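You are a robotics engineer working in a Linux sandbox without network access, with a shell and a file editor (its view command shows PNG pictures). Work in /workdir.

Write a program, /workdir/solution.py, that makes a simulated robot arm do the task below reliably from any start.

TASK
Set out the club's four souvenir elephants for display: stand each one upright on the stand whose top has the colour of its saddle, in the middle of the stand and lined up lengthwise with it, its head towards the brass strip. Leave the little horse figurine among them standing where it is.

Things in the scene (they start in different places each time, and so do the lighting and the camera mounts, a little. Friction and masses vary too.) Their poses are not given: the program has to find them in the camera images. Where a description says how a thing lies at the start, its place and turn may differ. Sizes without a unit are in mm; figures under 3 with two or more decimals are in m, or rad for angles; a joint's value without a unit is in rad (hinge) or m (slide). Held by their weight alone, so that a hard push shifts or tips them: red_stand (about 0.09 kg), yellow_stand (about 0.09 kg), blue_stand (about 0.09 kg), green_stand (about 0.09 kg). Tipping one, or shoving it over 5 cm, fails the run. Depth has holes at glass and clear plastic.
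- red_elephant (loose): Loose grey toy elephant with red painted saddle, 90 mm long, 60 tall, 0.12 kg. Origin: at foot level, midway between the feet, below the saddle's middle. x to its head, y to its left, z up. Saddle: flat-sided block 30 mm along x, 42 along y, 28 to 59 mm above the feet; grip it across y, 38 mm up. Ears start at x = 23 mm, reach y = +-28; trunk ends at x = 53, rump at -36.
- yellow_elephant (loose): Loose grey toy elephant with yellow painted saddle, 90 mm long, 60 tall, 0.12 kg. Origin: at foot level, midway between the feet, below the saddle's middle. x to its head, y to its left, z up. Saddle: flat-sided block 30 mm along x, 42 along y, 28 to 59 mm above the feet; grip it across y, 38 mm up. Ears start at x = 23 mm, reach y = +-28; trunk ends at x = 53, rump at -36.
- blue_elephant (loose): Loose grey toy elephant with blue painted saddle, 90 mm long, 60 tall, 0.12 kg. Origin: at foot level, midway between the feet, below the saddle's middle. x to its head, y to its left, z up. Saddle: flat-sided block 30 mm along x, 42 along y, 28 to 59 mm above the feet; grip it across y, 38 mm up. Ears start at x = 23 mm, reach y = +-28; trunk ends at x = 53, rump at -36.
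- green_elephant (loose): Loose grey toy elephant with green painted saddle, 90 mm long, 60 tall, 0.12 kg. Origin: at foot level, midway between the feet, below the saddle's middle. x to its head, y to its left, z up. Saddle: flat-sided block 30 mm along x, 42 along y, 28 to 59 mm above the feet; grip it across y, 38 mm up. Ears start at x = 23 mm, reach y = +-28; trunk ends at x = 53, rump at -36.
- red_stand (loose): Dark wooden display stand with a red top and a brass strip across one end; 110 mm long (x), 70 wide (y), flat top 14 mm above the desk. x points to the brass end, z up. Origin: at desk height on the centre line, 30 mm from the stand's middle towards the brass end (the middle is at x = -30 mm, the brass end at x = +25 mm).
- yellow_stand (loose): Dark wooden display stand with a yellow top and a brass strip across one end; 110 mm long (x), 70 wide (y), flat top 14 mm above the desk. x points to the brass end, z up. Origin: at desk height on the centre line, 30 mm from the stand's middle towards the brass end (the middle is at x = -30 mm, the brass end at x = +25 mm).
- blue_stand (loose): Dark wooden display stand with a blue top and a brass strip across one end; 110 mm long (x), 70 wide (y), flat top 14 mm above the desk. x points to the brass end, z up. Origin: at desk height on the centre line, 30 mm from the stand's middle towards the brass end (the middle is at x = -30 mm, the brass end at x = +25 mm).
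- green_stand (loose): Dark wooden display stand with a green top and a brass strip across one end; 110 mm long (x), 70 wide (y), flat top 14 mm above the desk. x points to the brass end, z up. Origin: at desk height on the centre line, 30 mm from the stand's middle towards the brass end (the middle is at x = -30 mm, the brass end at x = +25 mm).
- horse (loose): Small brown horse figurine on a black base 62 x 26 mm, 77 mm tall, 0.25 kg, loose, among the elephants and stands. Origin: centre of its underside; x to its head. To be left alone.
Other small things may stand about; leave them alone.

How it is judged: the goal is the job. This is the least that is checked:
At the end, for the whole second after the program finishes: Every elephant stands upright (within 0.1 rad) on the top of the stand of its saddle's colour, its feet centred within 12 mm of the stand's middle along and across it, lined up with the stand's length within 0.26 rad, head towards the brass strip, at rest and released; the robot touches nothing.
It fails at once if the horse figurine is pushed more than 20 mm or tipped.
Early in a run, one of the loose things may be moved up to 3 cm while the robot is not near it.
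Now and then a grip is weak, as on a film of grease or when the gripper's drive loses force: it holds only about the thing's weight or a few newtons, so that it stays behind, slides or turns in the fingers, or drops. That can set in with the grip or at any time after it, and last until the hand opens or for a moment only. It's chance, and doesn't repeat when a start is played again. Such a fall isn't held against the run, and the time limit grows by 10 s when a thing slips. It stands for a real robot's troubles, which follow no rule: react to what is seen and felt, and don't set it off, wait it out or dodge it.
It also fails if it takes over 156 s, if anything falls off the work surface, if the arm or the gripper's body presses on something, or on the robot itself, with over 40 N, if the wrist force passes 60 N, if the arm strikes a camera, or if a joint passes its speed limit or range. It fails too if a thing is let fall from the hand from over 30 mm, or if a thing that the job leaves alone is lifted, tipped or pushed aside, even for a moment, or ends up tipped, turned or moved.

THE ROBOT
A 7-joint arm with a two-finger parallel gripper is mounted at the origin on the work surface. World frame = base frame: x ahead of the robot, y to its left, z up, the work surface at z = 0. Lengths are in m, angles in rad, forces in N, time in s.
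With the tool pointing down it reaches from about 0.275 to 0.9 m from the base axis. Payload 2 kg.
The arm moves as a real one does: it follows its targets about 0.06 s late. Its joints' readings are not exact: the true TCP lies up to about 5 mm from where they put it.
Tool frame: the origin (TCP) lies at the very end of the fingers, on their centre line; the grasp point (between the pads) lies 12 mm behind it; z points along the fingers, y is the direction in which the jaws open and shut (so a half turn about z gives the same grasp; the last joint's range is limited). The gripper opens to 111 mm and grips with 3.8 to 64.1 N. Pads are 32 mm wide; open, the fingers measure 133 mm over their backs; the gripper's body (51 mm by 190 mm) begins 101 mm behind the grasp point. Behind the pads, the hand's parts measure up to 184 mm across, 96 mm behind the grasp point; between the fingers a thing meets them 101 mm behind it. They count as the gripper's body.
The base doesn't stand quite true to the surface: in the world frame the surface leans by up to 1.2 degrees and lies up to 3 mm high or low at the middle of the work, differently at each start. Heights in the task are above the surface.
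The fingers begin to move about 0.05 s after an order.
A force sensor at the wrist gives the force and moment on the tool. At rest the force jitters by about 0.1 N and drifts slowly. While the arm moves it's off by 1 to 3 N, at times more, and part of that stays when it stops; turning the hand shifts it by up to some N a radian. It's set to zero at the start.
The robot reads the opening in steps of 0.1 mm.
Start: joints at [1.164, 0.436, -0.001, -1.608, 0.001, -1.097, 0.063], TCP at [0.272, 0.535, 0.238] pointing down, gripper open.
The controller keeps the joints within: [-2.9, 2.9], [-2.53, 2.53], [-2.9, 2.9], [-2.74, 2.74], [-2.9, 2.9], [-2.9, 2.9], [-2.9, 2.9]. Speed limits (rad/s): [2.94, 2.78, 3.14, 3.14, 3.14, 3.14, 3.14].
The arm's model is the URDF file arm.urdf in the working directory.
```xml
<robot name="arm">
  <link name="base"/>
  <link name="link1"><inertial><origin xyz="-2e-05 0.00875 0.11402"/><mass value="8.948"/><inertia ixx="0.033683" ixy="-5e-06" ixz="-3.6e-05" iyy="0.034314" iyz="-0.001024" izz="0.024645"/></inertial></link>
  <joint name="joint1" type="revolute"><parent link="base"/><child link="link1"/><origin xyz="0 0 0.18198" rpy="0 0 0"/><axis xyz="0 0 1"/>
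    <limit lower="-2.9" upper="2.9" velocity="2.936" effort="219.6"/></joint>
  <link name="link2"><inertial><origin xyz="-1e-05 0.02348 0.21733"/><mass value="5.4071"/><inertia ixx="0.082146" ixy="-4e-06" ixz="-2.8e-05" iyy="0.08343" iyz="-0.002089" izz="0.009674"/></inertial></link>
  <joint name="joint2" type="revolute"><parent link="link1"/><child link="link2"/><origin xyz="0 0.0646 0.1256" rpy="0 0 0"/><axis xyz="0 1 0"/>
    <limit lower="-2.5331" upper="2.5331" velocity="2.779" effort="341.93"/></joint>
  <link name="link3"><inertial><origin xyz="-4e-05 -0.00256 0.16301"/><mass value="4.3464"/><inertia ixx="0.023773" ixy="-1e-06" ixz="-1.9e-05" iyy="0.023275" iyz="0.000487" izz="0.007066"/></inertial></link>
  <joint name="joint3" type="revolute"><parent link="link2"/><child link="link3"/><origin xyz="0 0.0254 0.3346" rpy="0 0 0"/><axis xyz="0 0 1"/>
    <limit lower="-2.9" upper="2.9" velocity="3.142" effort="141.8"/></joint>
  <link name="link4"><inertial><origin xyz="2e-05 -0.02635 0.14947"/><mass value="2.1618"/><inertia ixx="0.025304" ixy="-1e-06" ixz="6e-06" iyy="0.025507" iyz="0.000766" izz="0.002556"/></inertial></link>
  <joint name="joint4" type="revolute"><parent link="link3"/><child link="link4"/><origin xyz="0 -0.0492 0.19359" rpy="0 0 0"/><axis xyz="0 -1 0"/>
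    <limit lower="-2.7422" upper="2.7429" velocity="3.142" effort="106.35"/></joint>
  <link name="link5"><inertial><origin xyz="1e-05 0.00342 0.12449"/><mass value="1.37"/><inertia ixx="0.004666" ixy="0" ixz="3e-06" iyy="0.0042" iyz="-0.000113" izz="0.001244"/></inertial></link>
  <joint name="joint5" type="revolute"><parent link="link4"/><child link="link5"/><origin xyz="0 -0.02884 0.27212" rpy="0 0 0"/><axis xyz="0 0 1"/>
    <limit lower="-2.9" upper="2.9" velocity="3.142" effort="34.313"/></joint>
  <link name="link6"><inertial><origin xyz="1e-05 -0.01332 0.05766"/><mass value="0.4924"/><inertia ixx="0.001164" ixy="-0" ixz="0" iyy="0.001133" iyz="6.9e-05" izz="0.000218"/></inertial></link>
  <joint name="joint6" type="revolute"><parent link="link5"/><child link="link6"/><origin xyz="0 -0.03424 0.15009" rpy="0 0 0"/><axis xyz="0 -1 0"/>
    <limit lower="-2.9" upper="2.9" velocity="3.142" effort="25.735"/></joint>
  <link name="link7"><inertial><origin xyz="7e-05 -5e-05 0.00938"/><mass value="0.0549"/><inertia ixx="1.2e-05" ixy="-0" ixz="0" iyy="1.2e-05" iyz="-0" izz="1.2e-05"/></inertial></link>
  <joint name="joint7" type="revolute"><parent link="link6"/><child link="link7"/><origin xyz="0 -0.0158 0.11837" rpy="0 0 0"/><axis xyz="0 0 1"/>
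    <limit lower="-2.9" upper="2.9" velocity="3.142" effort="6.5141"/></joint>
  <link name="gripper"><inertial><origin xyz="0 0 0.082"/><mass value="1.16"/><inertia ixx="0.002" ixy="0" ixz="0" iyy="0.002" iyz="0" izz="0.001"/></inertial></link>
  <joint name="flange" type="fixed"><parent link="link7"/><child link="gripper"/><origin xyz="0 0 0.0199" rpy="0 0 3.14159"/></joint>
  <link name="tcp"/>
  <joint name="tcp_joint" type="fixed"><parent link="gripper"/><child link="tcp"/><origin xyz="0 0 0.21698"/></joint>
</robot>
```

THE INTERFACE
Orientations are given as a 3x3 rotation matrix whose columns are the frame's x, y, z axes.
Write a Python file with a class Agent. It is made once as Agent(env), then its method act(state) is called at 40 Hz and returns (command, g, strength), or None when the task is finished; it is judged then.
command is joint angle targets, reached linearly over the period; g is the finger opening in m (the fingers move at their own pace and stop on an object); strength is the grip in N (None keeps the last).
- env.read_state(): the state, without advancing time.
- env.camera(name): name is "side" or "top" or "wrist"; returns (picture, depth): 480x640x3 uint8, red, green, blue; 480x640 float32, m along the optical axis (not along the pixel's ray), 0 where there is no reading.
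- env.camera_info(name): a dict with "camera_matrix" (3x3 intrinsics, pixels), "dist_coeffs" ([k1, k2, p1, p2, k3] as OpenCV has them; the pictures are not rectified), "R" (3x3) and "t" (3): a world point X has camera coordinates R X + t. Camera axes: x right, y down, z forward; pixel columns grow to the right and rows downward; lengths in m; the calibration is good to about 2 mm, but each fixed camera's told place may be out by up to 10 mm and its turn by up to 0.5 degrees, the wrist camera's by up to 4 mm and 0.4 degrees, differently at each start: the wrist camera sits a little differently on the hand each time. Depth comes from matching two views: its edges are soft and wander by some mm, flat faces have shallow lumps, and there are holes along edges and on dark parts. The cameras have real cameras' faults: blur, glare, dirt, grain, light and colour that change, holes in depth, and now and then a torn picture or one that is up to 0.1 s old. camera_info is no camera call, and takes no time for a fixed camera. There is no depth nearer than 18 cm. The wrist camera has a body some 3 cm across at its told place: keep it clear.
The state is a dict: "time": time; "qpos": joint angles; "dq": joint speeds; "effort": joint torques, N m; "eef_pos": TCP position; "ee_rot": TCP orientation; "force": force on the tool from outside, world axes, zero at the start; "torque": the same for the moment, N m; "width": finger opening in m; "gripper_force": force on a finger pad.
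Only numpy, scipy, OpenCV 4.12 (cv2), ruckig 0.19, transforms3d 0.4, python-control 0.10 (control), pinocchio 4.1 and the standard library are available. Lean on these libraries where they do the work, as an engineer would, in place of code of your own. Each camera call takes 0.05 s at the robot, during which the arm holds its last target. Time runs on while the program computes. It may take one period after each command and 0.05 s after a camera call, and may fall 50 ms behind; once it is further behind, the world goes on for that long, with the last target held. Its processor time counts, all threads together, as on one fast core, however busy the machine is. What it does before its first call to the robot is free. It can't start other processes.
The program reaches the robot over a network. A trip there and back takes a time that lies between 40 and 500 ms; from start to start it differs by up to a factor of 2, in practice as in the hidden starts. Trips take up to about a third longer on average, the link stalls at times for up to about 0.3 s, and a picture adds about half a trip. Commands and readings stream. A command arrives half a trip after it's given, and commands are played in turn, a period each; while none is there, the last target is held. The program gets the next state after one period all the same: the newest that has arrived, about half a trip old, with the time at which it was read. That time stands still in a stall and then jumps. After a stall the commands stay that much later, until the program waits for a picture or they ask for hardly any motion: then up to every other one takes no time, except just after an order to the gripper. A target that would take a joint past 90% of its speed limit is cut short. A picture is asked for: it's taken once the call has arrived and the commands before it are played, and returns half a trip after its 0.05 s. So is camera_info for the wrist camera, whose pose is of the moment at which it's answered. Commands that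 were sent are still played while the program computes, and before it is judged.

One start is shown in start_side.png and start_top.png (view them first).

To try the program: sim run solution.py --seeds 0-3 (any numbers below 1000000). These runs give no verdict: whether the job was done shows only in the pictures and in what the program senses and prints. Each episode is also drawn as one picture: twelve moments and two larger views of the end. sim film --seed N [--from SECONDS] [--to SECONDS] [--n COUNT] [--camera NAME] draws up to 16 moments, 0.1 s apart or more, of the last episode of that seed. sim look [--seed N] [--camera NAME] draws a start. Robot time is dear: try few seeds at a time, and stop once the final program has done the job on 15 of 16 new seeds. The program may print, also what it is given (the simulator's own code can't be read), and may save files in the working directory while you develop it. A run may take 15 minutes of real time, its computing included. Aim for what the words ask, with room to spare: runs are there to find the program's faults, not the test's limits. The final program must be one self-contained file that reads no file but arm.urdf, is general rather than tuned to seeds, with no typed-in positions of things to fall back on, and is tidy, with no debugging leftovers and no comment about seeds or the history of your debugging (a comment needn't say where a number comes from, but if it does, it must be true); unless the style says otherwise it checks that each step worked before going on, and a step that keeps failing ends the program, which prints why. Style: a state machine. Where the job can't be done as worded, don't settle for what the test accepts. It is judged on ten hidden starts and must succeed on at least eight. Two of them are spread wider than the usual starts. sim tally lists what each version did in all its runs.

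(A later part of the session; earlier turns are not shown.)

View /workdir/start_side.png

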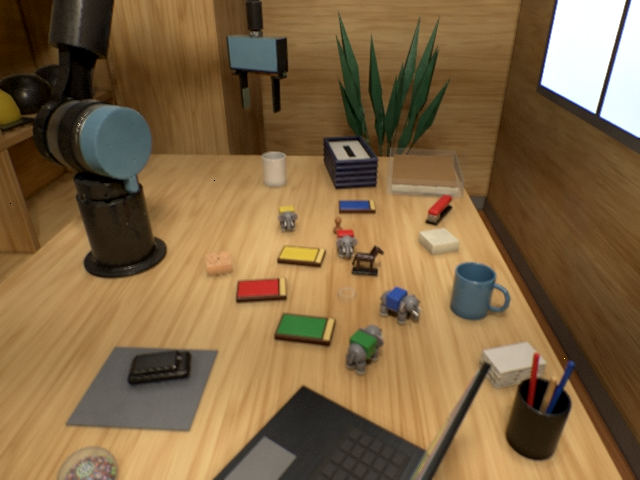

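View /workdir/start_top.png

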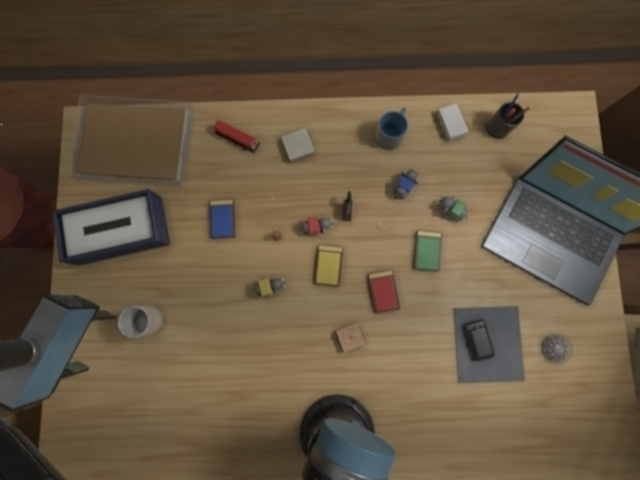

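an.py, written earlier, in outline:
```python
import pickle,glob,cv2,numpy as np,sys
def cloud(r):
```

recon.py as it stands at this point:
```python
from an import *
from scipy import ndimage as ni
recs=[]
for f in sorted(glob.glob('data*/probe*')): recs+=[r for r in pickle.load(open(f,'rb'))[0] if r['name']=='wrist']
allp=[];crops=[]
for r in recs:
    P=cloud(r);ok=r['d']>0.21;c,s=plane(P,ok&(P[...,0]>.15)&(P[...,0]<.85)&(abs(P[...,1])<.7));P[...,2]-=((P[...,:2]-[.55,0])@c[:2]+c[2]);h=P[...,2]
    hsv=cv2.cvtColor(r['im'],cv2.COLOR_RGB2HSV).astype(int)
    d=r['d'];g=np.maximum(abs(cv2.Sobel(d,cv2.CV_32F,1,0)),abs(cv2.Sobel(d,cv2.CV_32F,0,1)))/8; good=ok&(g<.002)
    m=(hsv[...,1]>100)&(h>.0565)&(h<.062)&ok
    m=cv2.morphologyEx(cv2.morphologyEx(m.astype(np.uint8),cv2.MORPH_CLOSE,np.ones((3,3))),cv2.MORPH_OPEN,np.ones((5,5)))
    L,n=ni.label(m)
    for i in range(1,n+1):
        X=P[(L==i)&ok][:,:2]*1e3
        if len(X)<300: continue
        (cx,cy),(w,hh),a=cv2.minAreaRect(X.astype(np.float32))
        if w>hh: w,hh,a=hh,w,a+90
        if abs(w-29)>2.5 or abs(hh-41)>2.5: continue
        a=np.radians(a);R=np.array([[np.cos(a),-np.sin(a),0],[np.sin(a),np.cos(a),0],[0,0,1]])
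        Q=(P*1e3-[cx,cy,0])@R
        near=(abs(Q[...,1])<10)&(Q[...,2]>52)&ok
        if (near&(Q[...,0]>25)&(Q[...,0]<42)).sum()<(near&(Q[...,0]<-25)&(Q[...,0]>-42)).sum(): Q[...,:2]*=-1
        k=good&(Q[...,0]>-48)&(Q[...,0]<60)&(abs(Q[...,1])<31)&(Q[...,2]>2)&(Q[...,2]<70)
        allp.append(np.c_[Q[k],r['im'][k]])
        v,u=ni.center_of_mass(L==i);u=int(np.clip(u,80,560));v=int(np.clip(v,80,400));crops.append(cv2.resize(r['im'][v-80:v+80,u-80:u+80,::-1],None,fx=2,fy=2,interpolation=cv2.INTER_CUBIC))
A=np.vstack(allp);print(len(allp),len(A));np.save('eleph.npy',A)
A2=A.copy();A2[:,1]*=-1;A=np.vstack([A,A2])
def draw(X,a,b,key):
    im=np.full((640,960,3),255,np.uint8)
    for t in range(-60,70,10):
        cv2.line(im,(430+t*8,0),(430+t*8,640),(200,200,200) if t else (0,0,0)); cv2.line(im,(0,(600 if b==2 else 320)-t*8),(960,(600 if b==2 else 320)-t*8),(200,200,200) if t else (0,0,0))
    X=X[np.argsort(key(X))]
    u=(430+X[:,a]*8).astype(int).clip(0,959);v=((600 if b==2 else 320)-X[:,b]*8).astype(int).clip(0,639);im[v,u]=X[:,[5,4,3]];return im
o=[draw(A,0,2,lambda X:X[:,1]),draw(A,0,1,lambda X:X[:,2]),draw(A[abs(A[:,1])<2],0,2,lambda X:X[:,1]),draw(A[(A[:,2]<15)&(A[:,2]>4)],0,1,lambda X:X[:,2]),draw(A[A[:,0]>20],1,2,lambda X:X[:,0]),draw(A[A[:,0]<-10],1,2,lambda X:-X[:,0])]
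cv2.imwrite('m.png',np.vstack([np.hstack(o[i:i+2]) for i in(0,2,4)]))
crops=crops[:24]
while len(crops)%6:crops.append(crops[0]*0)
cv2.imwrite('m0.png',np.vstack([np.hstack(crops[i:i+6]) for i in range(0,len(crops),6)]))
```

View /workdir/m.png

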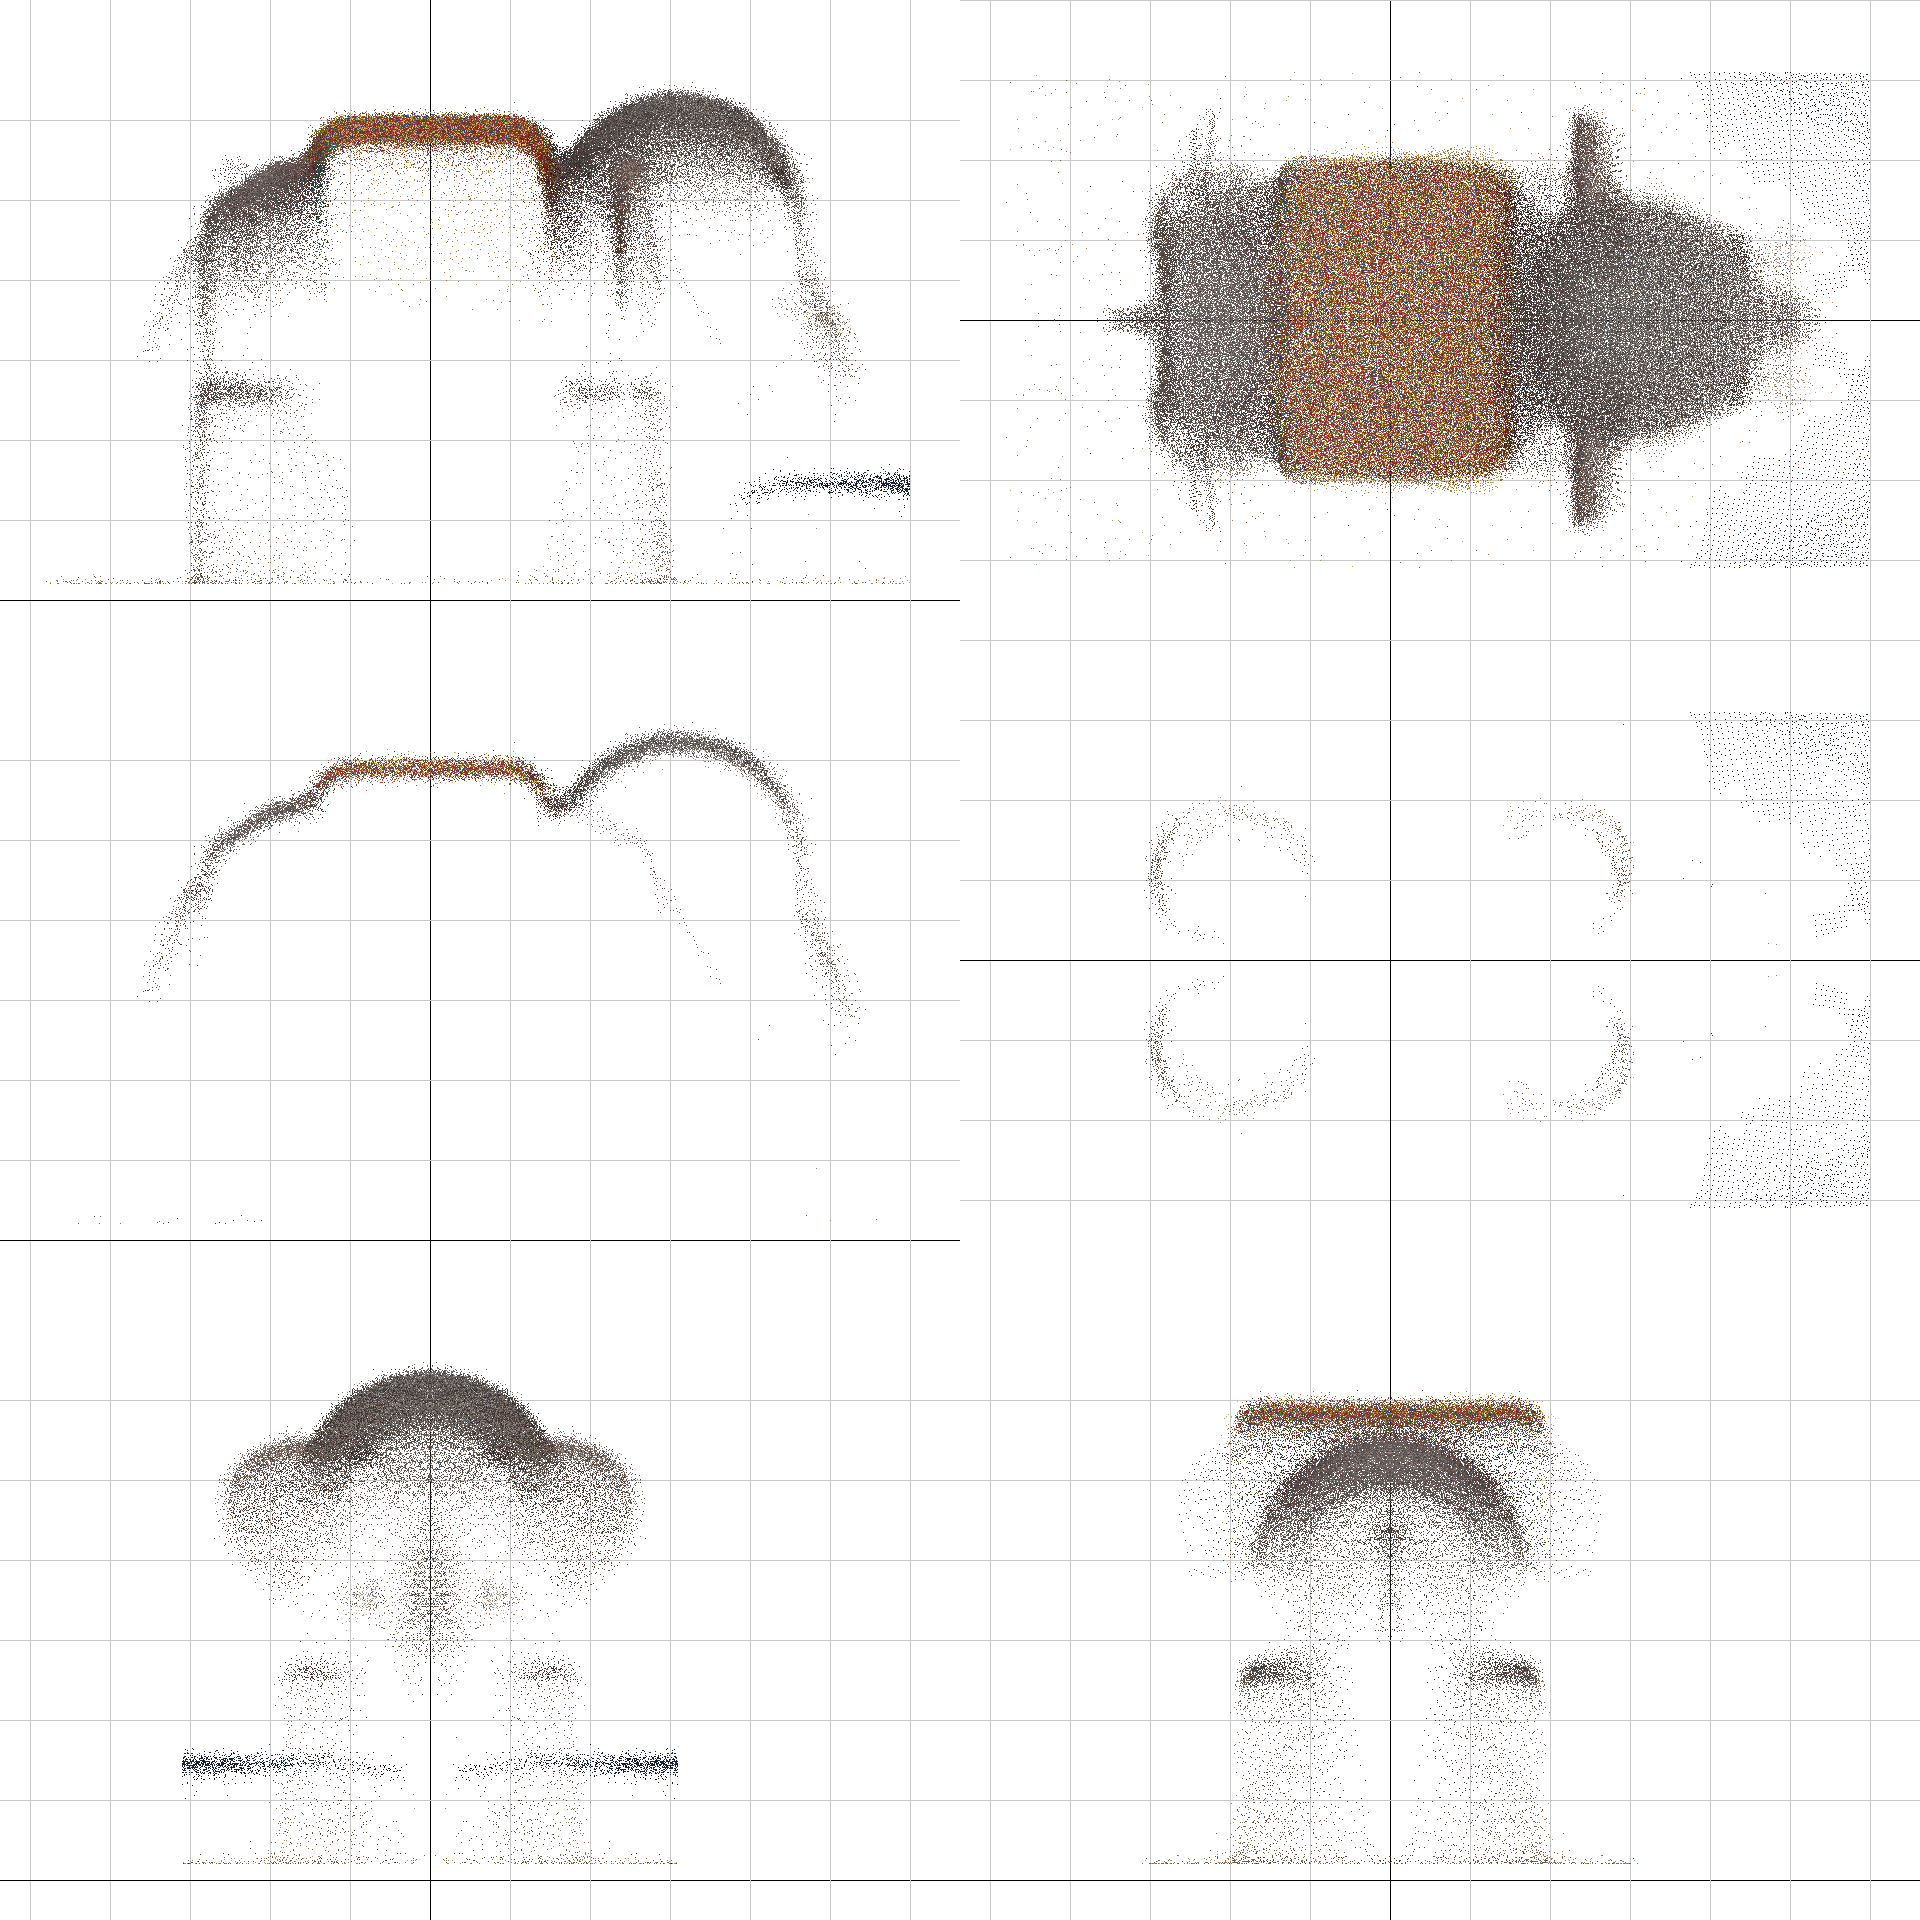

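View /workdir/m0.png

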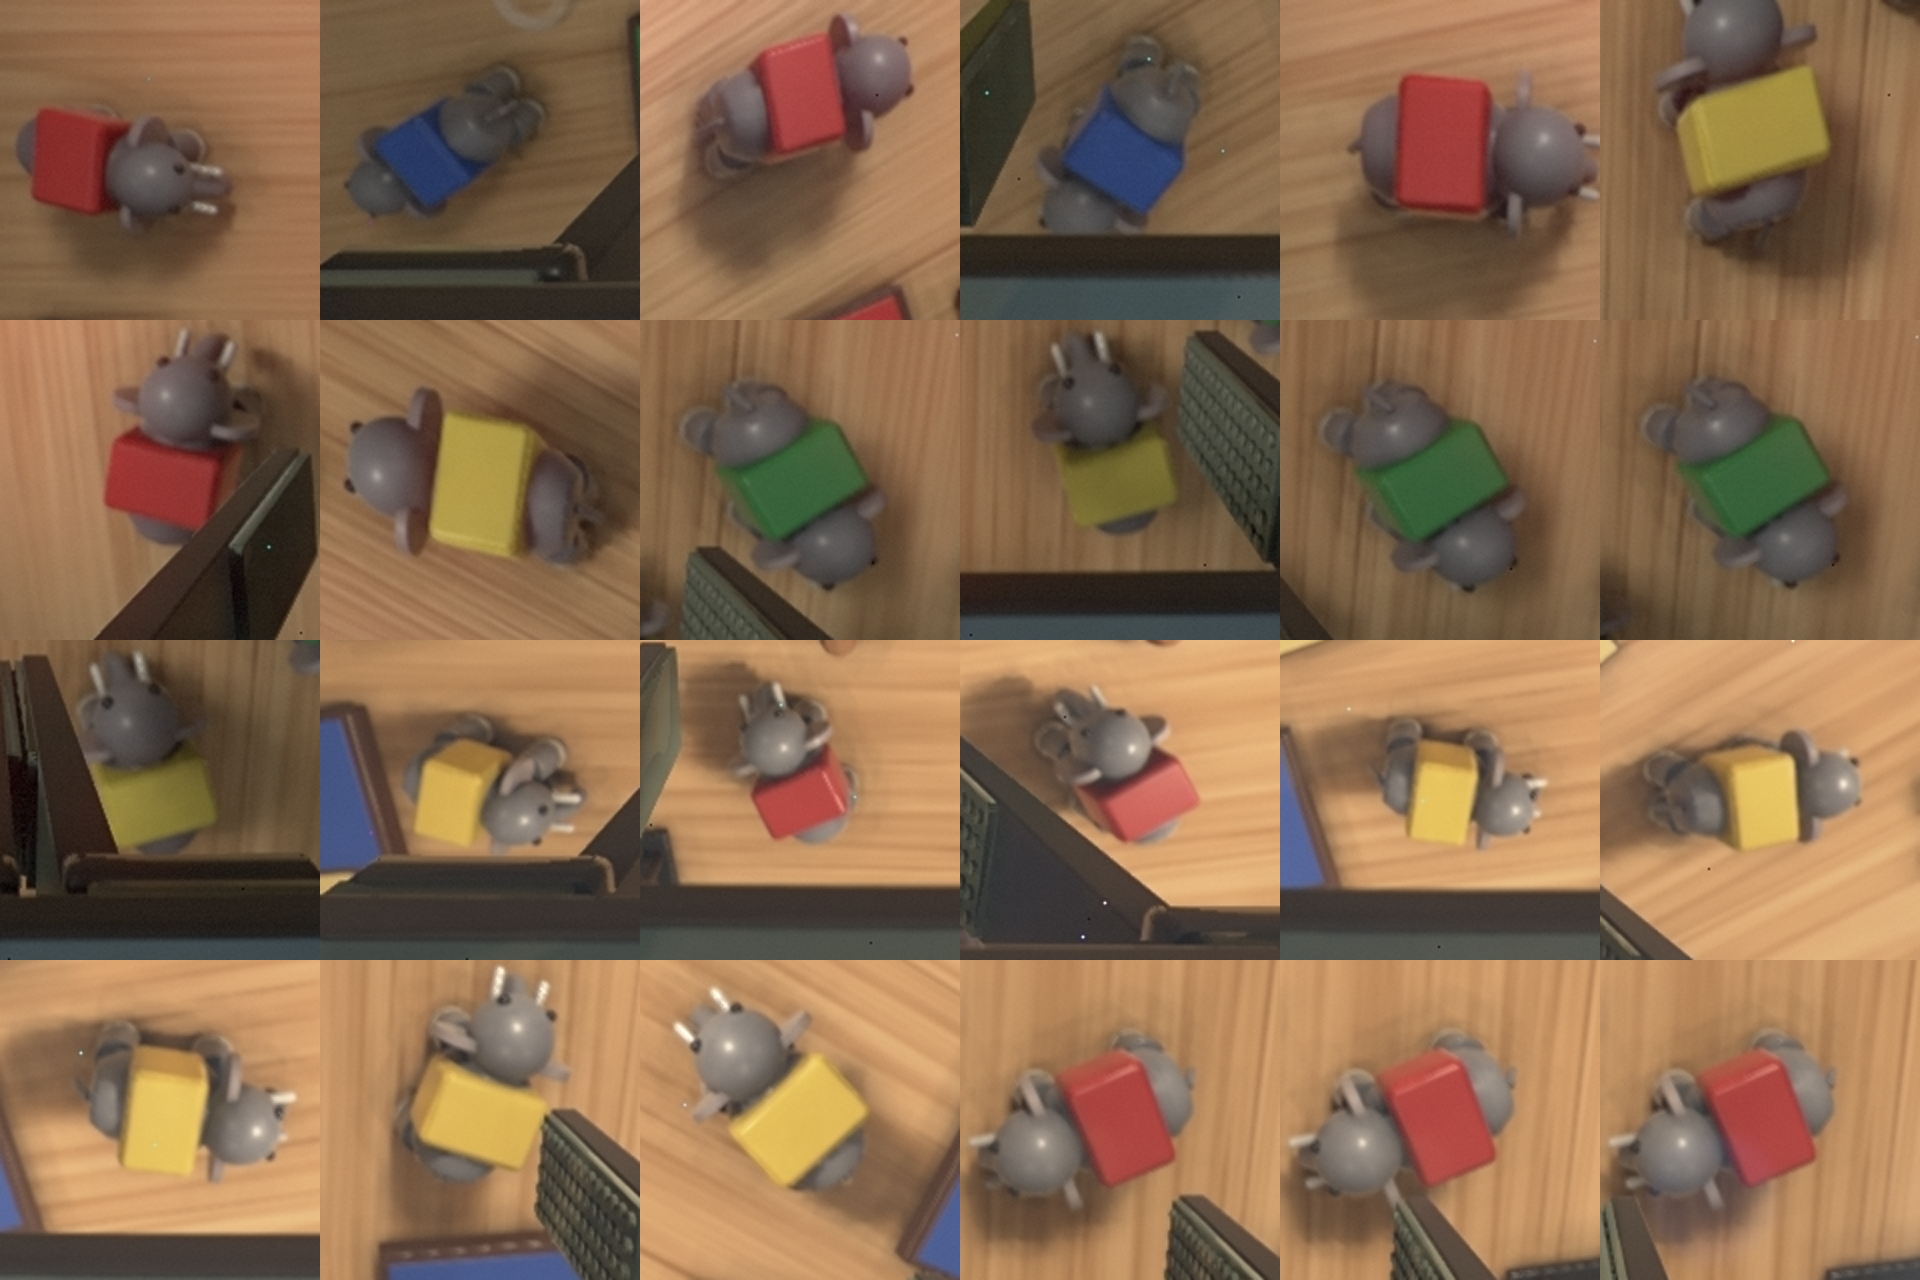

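```bash
cd /workdir; cat > an3.py <<'EOF'
from an import *
from scipy import ndimage as ni
recs=[]
for f in sorted(glob.glob('data*/probe*')): recs+=[r for r in pickle.load(open(f,'rb'))[0] if r['name']!='side']
tiles=[];sc=np.full((400,1440,3),255,np.uint8)
for r in recs:
    P=cloud(r);ok=r['d']>0.21;c,s=plane(P,ok&(P[...,0]>.15)&(P[...,0]<.85)&(abs(P[...,1])<.7));P[...,2]-=((P[...,:2]-[.55,0])@c[:2]+c[2]);h=P[...,2]
    ws=ok&(P[...,0]>.3)&(P[...,0]<.72)&(abs(P[...,1])<.33)
    desk=np.median(r['im'][ws&(abs(h)<.003)],0); im=r['im']*(np.array([200,155,105])/desk)/255
    hsv=cv2.cvtColor(cv2.blur(im.astype(np.float32),(3,3)),cv2.COLOR_RGB2HSV)
    m=ws&(h>.012)&(h<.08)
    sc[(399-hsv[m][:,1]*399).astype(int),((hsv[m][:,0]+60)%360*4).astype(int).clip(0,1439)]=r['im'][m][:,::-1]
    m=cv2.morphologyEx(cv2.morphologyEx((ws&(h>.010)&(h<.018)).astype(np.uint8),cv2.MORPH_CLOSE,np.ones((3,3))),cv2.MORPH_OPEN,np.ones((5,5)));L,n=ni.label(m)
    for i in range(1,n+1):
        X=P[(L==i)&ok&(h>.01)&(h<.018)][:,:2]*1e3
        if len(X)<300: continue
        (cx,cy),(w,hh),a=cv2.minAreaRect(X.astype(np.float32))
        if w<hh: w,hh,a=hh,w,a+90
        if abs(w-110)>8 or abs(hh-70)>8: continue
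        a=np.radians((a+90)%180-90);u,v=np.meshgrid(np.arange(-65,65,.5),np.arange(-45,45,.5))
        x=(cx+u*np.cos(a)-v*np.sin(a))/1e3;y=(cy+u*np.sin(a)+v*np.cos(a))/1e3;z=.0145+(x-.55)*c[0]+y*c[1]+c[2];ci=r['ci']
        px=cv2.projectPoints(np.dstack([x,y,z]).reshape(-1,3),cv2.Rodrigues(ci['R'])[0],ci['t'],ci['camera_matrix'],ci['dist_coeffs'])[0].reshape(*u.shape,2).astype(np.float32)
        tiles.append(cv2.remap(r['im'],px,None,1)[...,::-1])
        if len(tiles)%5==0: print(r['name'],round(w,1),round(hh,1),desk)
t=np.mean(tiles,0)[50:130].mean((0,2)); print([(k/2-65,int(t[k])) for k in list(range(10,40,2))+list(range(190,250,2))])
tiles=tiles[::2][:30]
while len(tiles)%5: tiles.append(tiles[0]*0)
T=np.vstack([np.hstack(tiles[i:i+5]) for i in range(0,len(tiles),5)])
for d in range(0,360,20): cv2.putText(sc,str(d),((d+60)%360*4,395),0,.4,(0,0,0))
cv2.imwrite('m.png',np.vstack([sc,np.pad(T,((0,0),(0,140),(0,0)))]))
EOF
python an3.py
python - <<'EOF'
import numpy as np,pinocchio as pin
np.set_printoptions(precision=2,suppress=True)
m=pin.buildModelFromUrdf('/workdir/arm.urdf');d=m.createData();f=m.getFrameId('tcp')
def down(y):
    c,s=np.cos(y),np.sin(y);return np.array([[c,s,0],[s,-c,0],[0,0,-1.]])
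for r in(.3,.4,.55,.7):
  for q3 in (0,.3,.6):
    q=np.array([0,.5,0,-2,0,-.6,0.])
    for i in range(300):
        pin.framesForwardKinematics(m,d,q);T=d.oMf[f];e=np.r_[[r,0,.03]-T.translation,pin.log3(down(0)@T.rotation.T),q3-q[2]]
        J=np.vstack([pin.computeFrameJacobian(m,d,q,f,pin.LOCAL_WORLD_ALIGNED),np.eye(7)[2]]);q+=.3*np.linalg.lstsq(J,e,rcond=None)[0]
    print(r,q)
EOF
```

View /workdir/m.png

```text
top 110.6 68.1 [155. 137. 104.]
wrist 112.3 73.6 [156. 113.  80.]
wrist 112.3 73.0 [155. 121.  86.]
wrist 111.7 69.8 [148. 114.  81.]
wrist 109.6 71.0 [155. 114.  81.]
top 106.4 68.4 [167. 149. 114.]
top 109.4 68.5 [138. 115.  78.]
wrist 111.1 75.1 [203. 155. 106.]
wrist 110.2 71.7 [212. 163. 114.]
wrist 111.8 71.1 [212. 163. 114.]
top 107.2 71.9 [144. 120.  81.]
wrist 113.4 71.1 [162. 120.  86.]
wrist 112.6 70.3 [157. 118.  85.]
wrist 114.4 70.4 [166. 129.  94.]
[(-60.0, 98), (-59.0, 94), (-58.0, 90), (-57.0, 86), (-56.0, 82), (-55.0, 79), (-54.0, 76), (-53.0, 73), (-52.0, 76), (-51.0, 84), (-50.0, 92), (-49.0, 96), (-48.0, 97), (-47.0, 97), (-46.0, 98), (30.0, 96), (31.0, 96), (32.0, 95), (33.0, 94), (34.0, 93), (35.0, 92), (36.0, 88), (37.0, 81), (38.0, 75), (39.0, 77), (40.0, 93), (41.0, 113), (42.0, 129), (43.0, 136), (44.0, 138), (45.0, 139), (46.0, 139), (47.0, 139), (48.0, 138), (49.0, 137), (50.0, 136), (51.0, 131), (52.0, 122), (53.0, 105), (54.0, 87), (55.0, 81), (56.0, 82), (57.0, 84), (58.0, 87), (59.0, 90)]
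0.3 [ 0.13  0.39  0.   -2.52 -0.   -0.23  0.13]
0.3 [-0.14  0.34  0.3  -2.63 -0.48 -0.21  0.62]
0.3 [-0.4   0.32  0.6  -2.71 -0.83 -0.24  0.99]
0.4 [ 0.1   0.47  0.   -2.29 -0.   -0.38  0.1 ]
0.4 [-0.15  0.43  0.3  -2.38 -0.34 -0.37  0.45]
0.4 [-0.4   0.41  0.6  -2.46 -0.62 -0.41  0.74]
0.55 [ 0.07  0.63 -0.   -1.91  0.   -0.6   0.07]
0.55 [-0.16  0.59  0.3  -2.   -0.3  -0.6   0.34]
0.55 [-0.38  0.58  0.6  -2.08 -0.55 -0.64  0.59]
0.7 [ 0.05  0.82 -0.   -1.49 -0.   -0.84  0.05]
0.7 [-0.14  0.78  0.3  -1.57 -0.28 -0.84  0.27]
0.7 [-0.33  0.78  0.6  -1.65 -0.54 -0.88  0.48]
```

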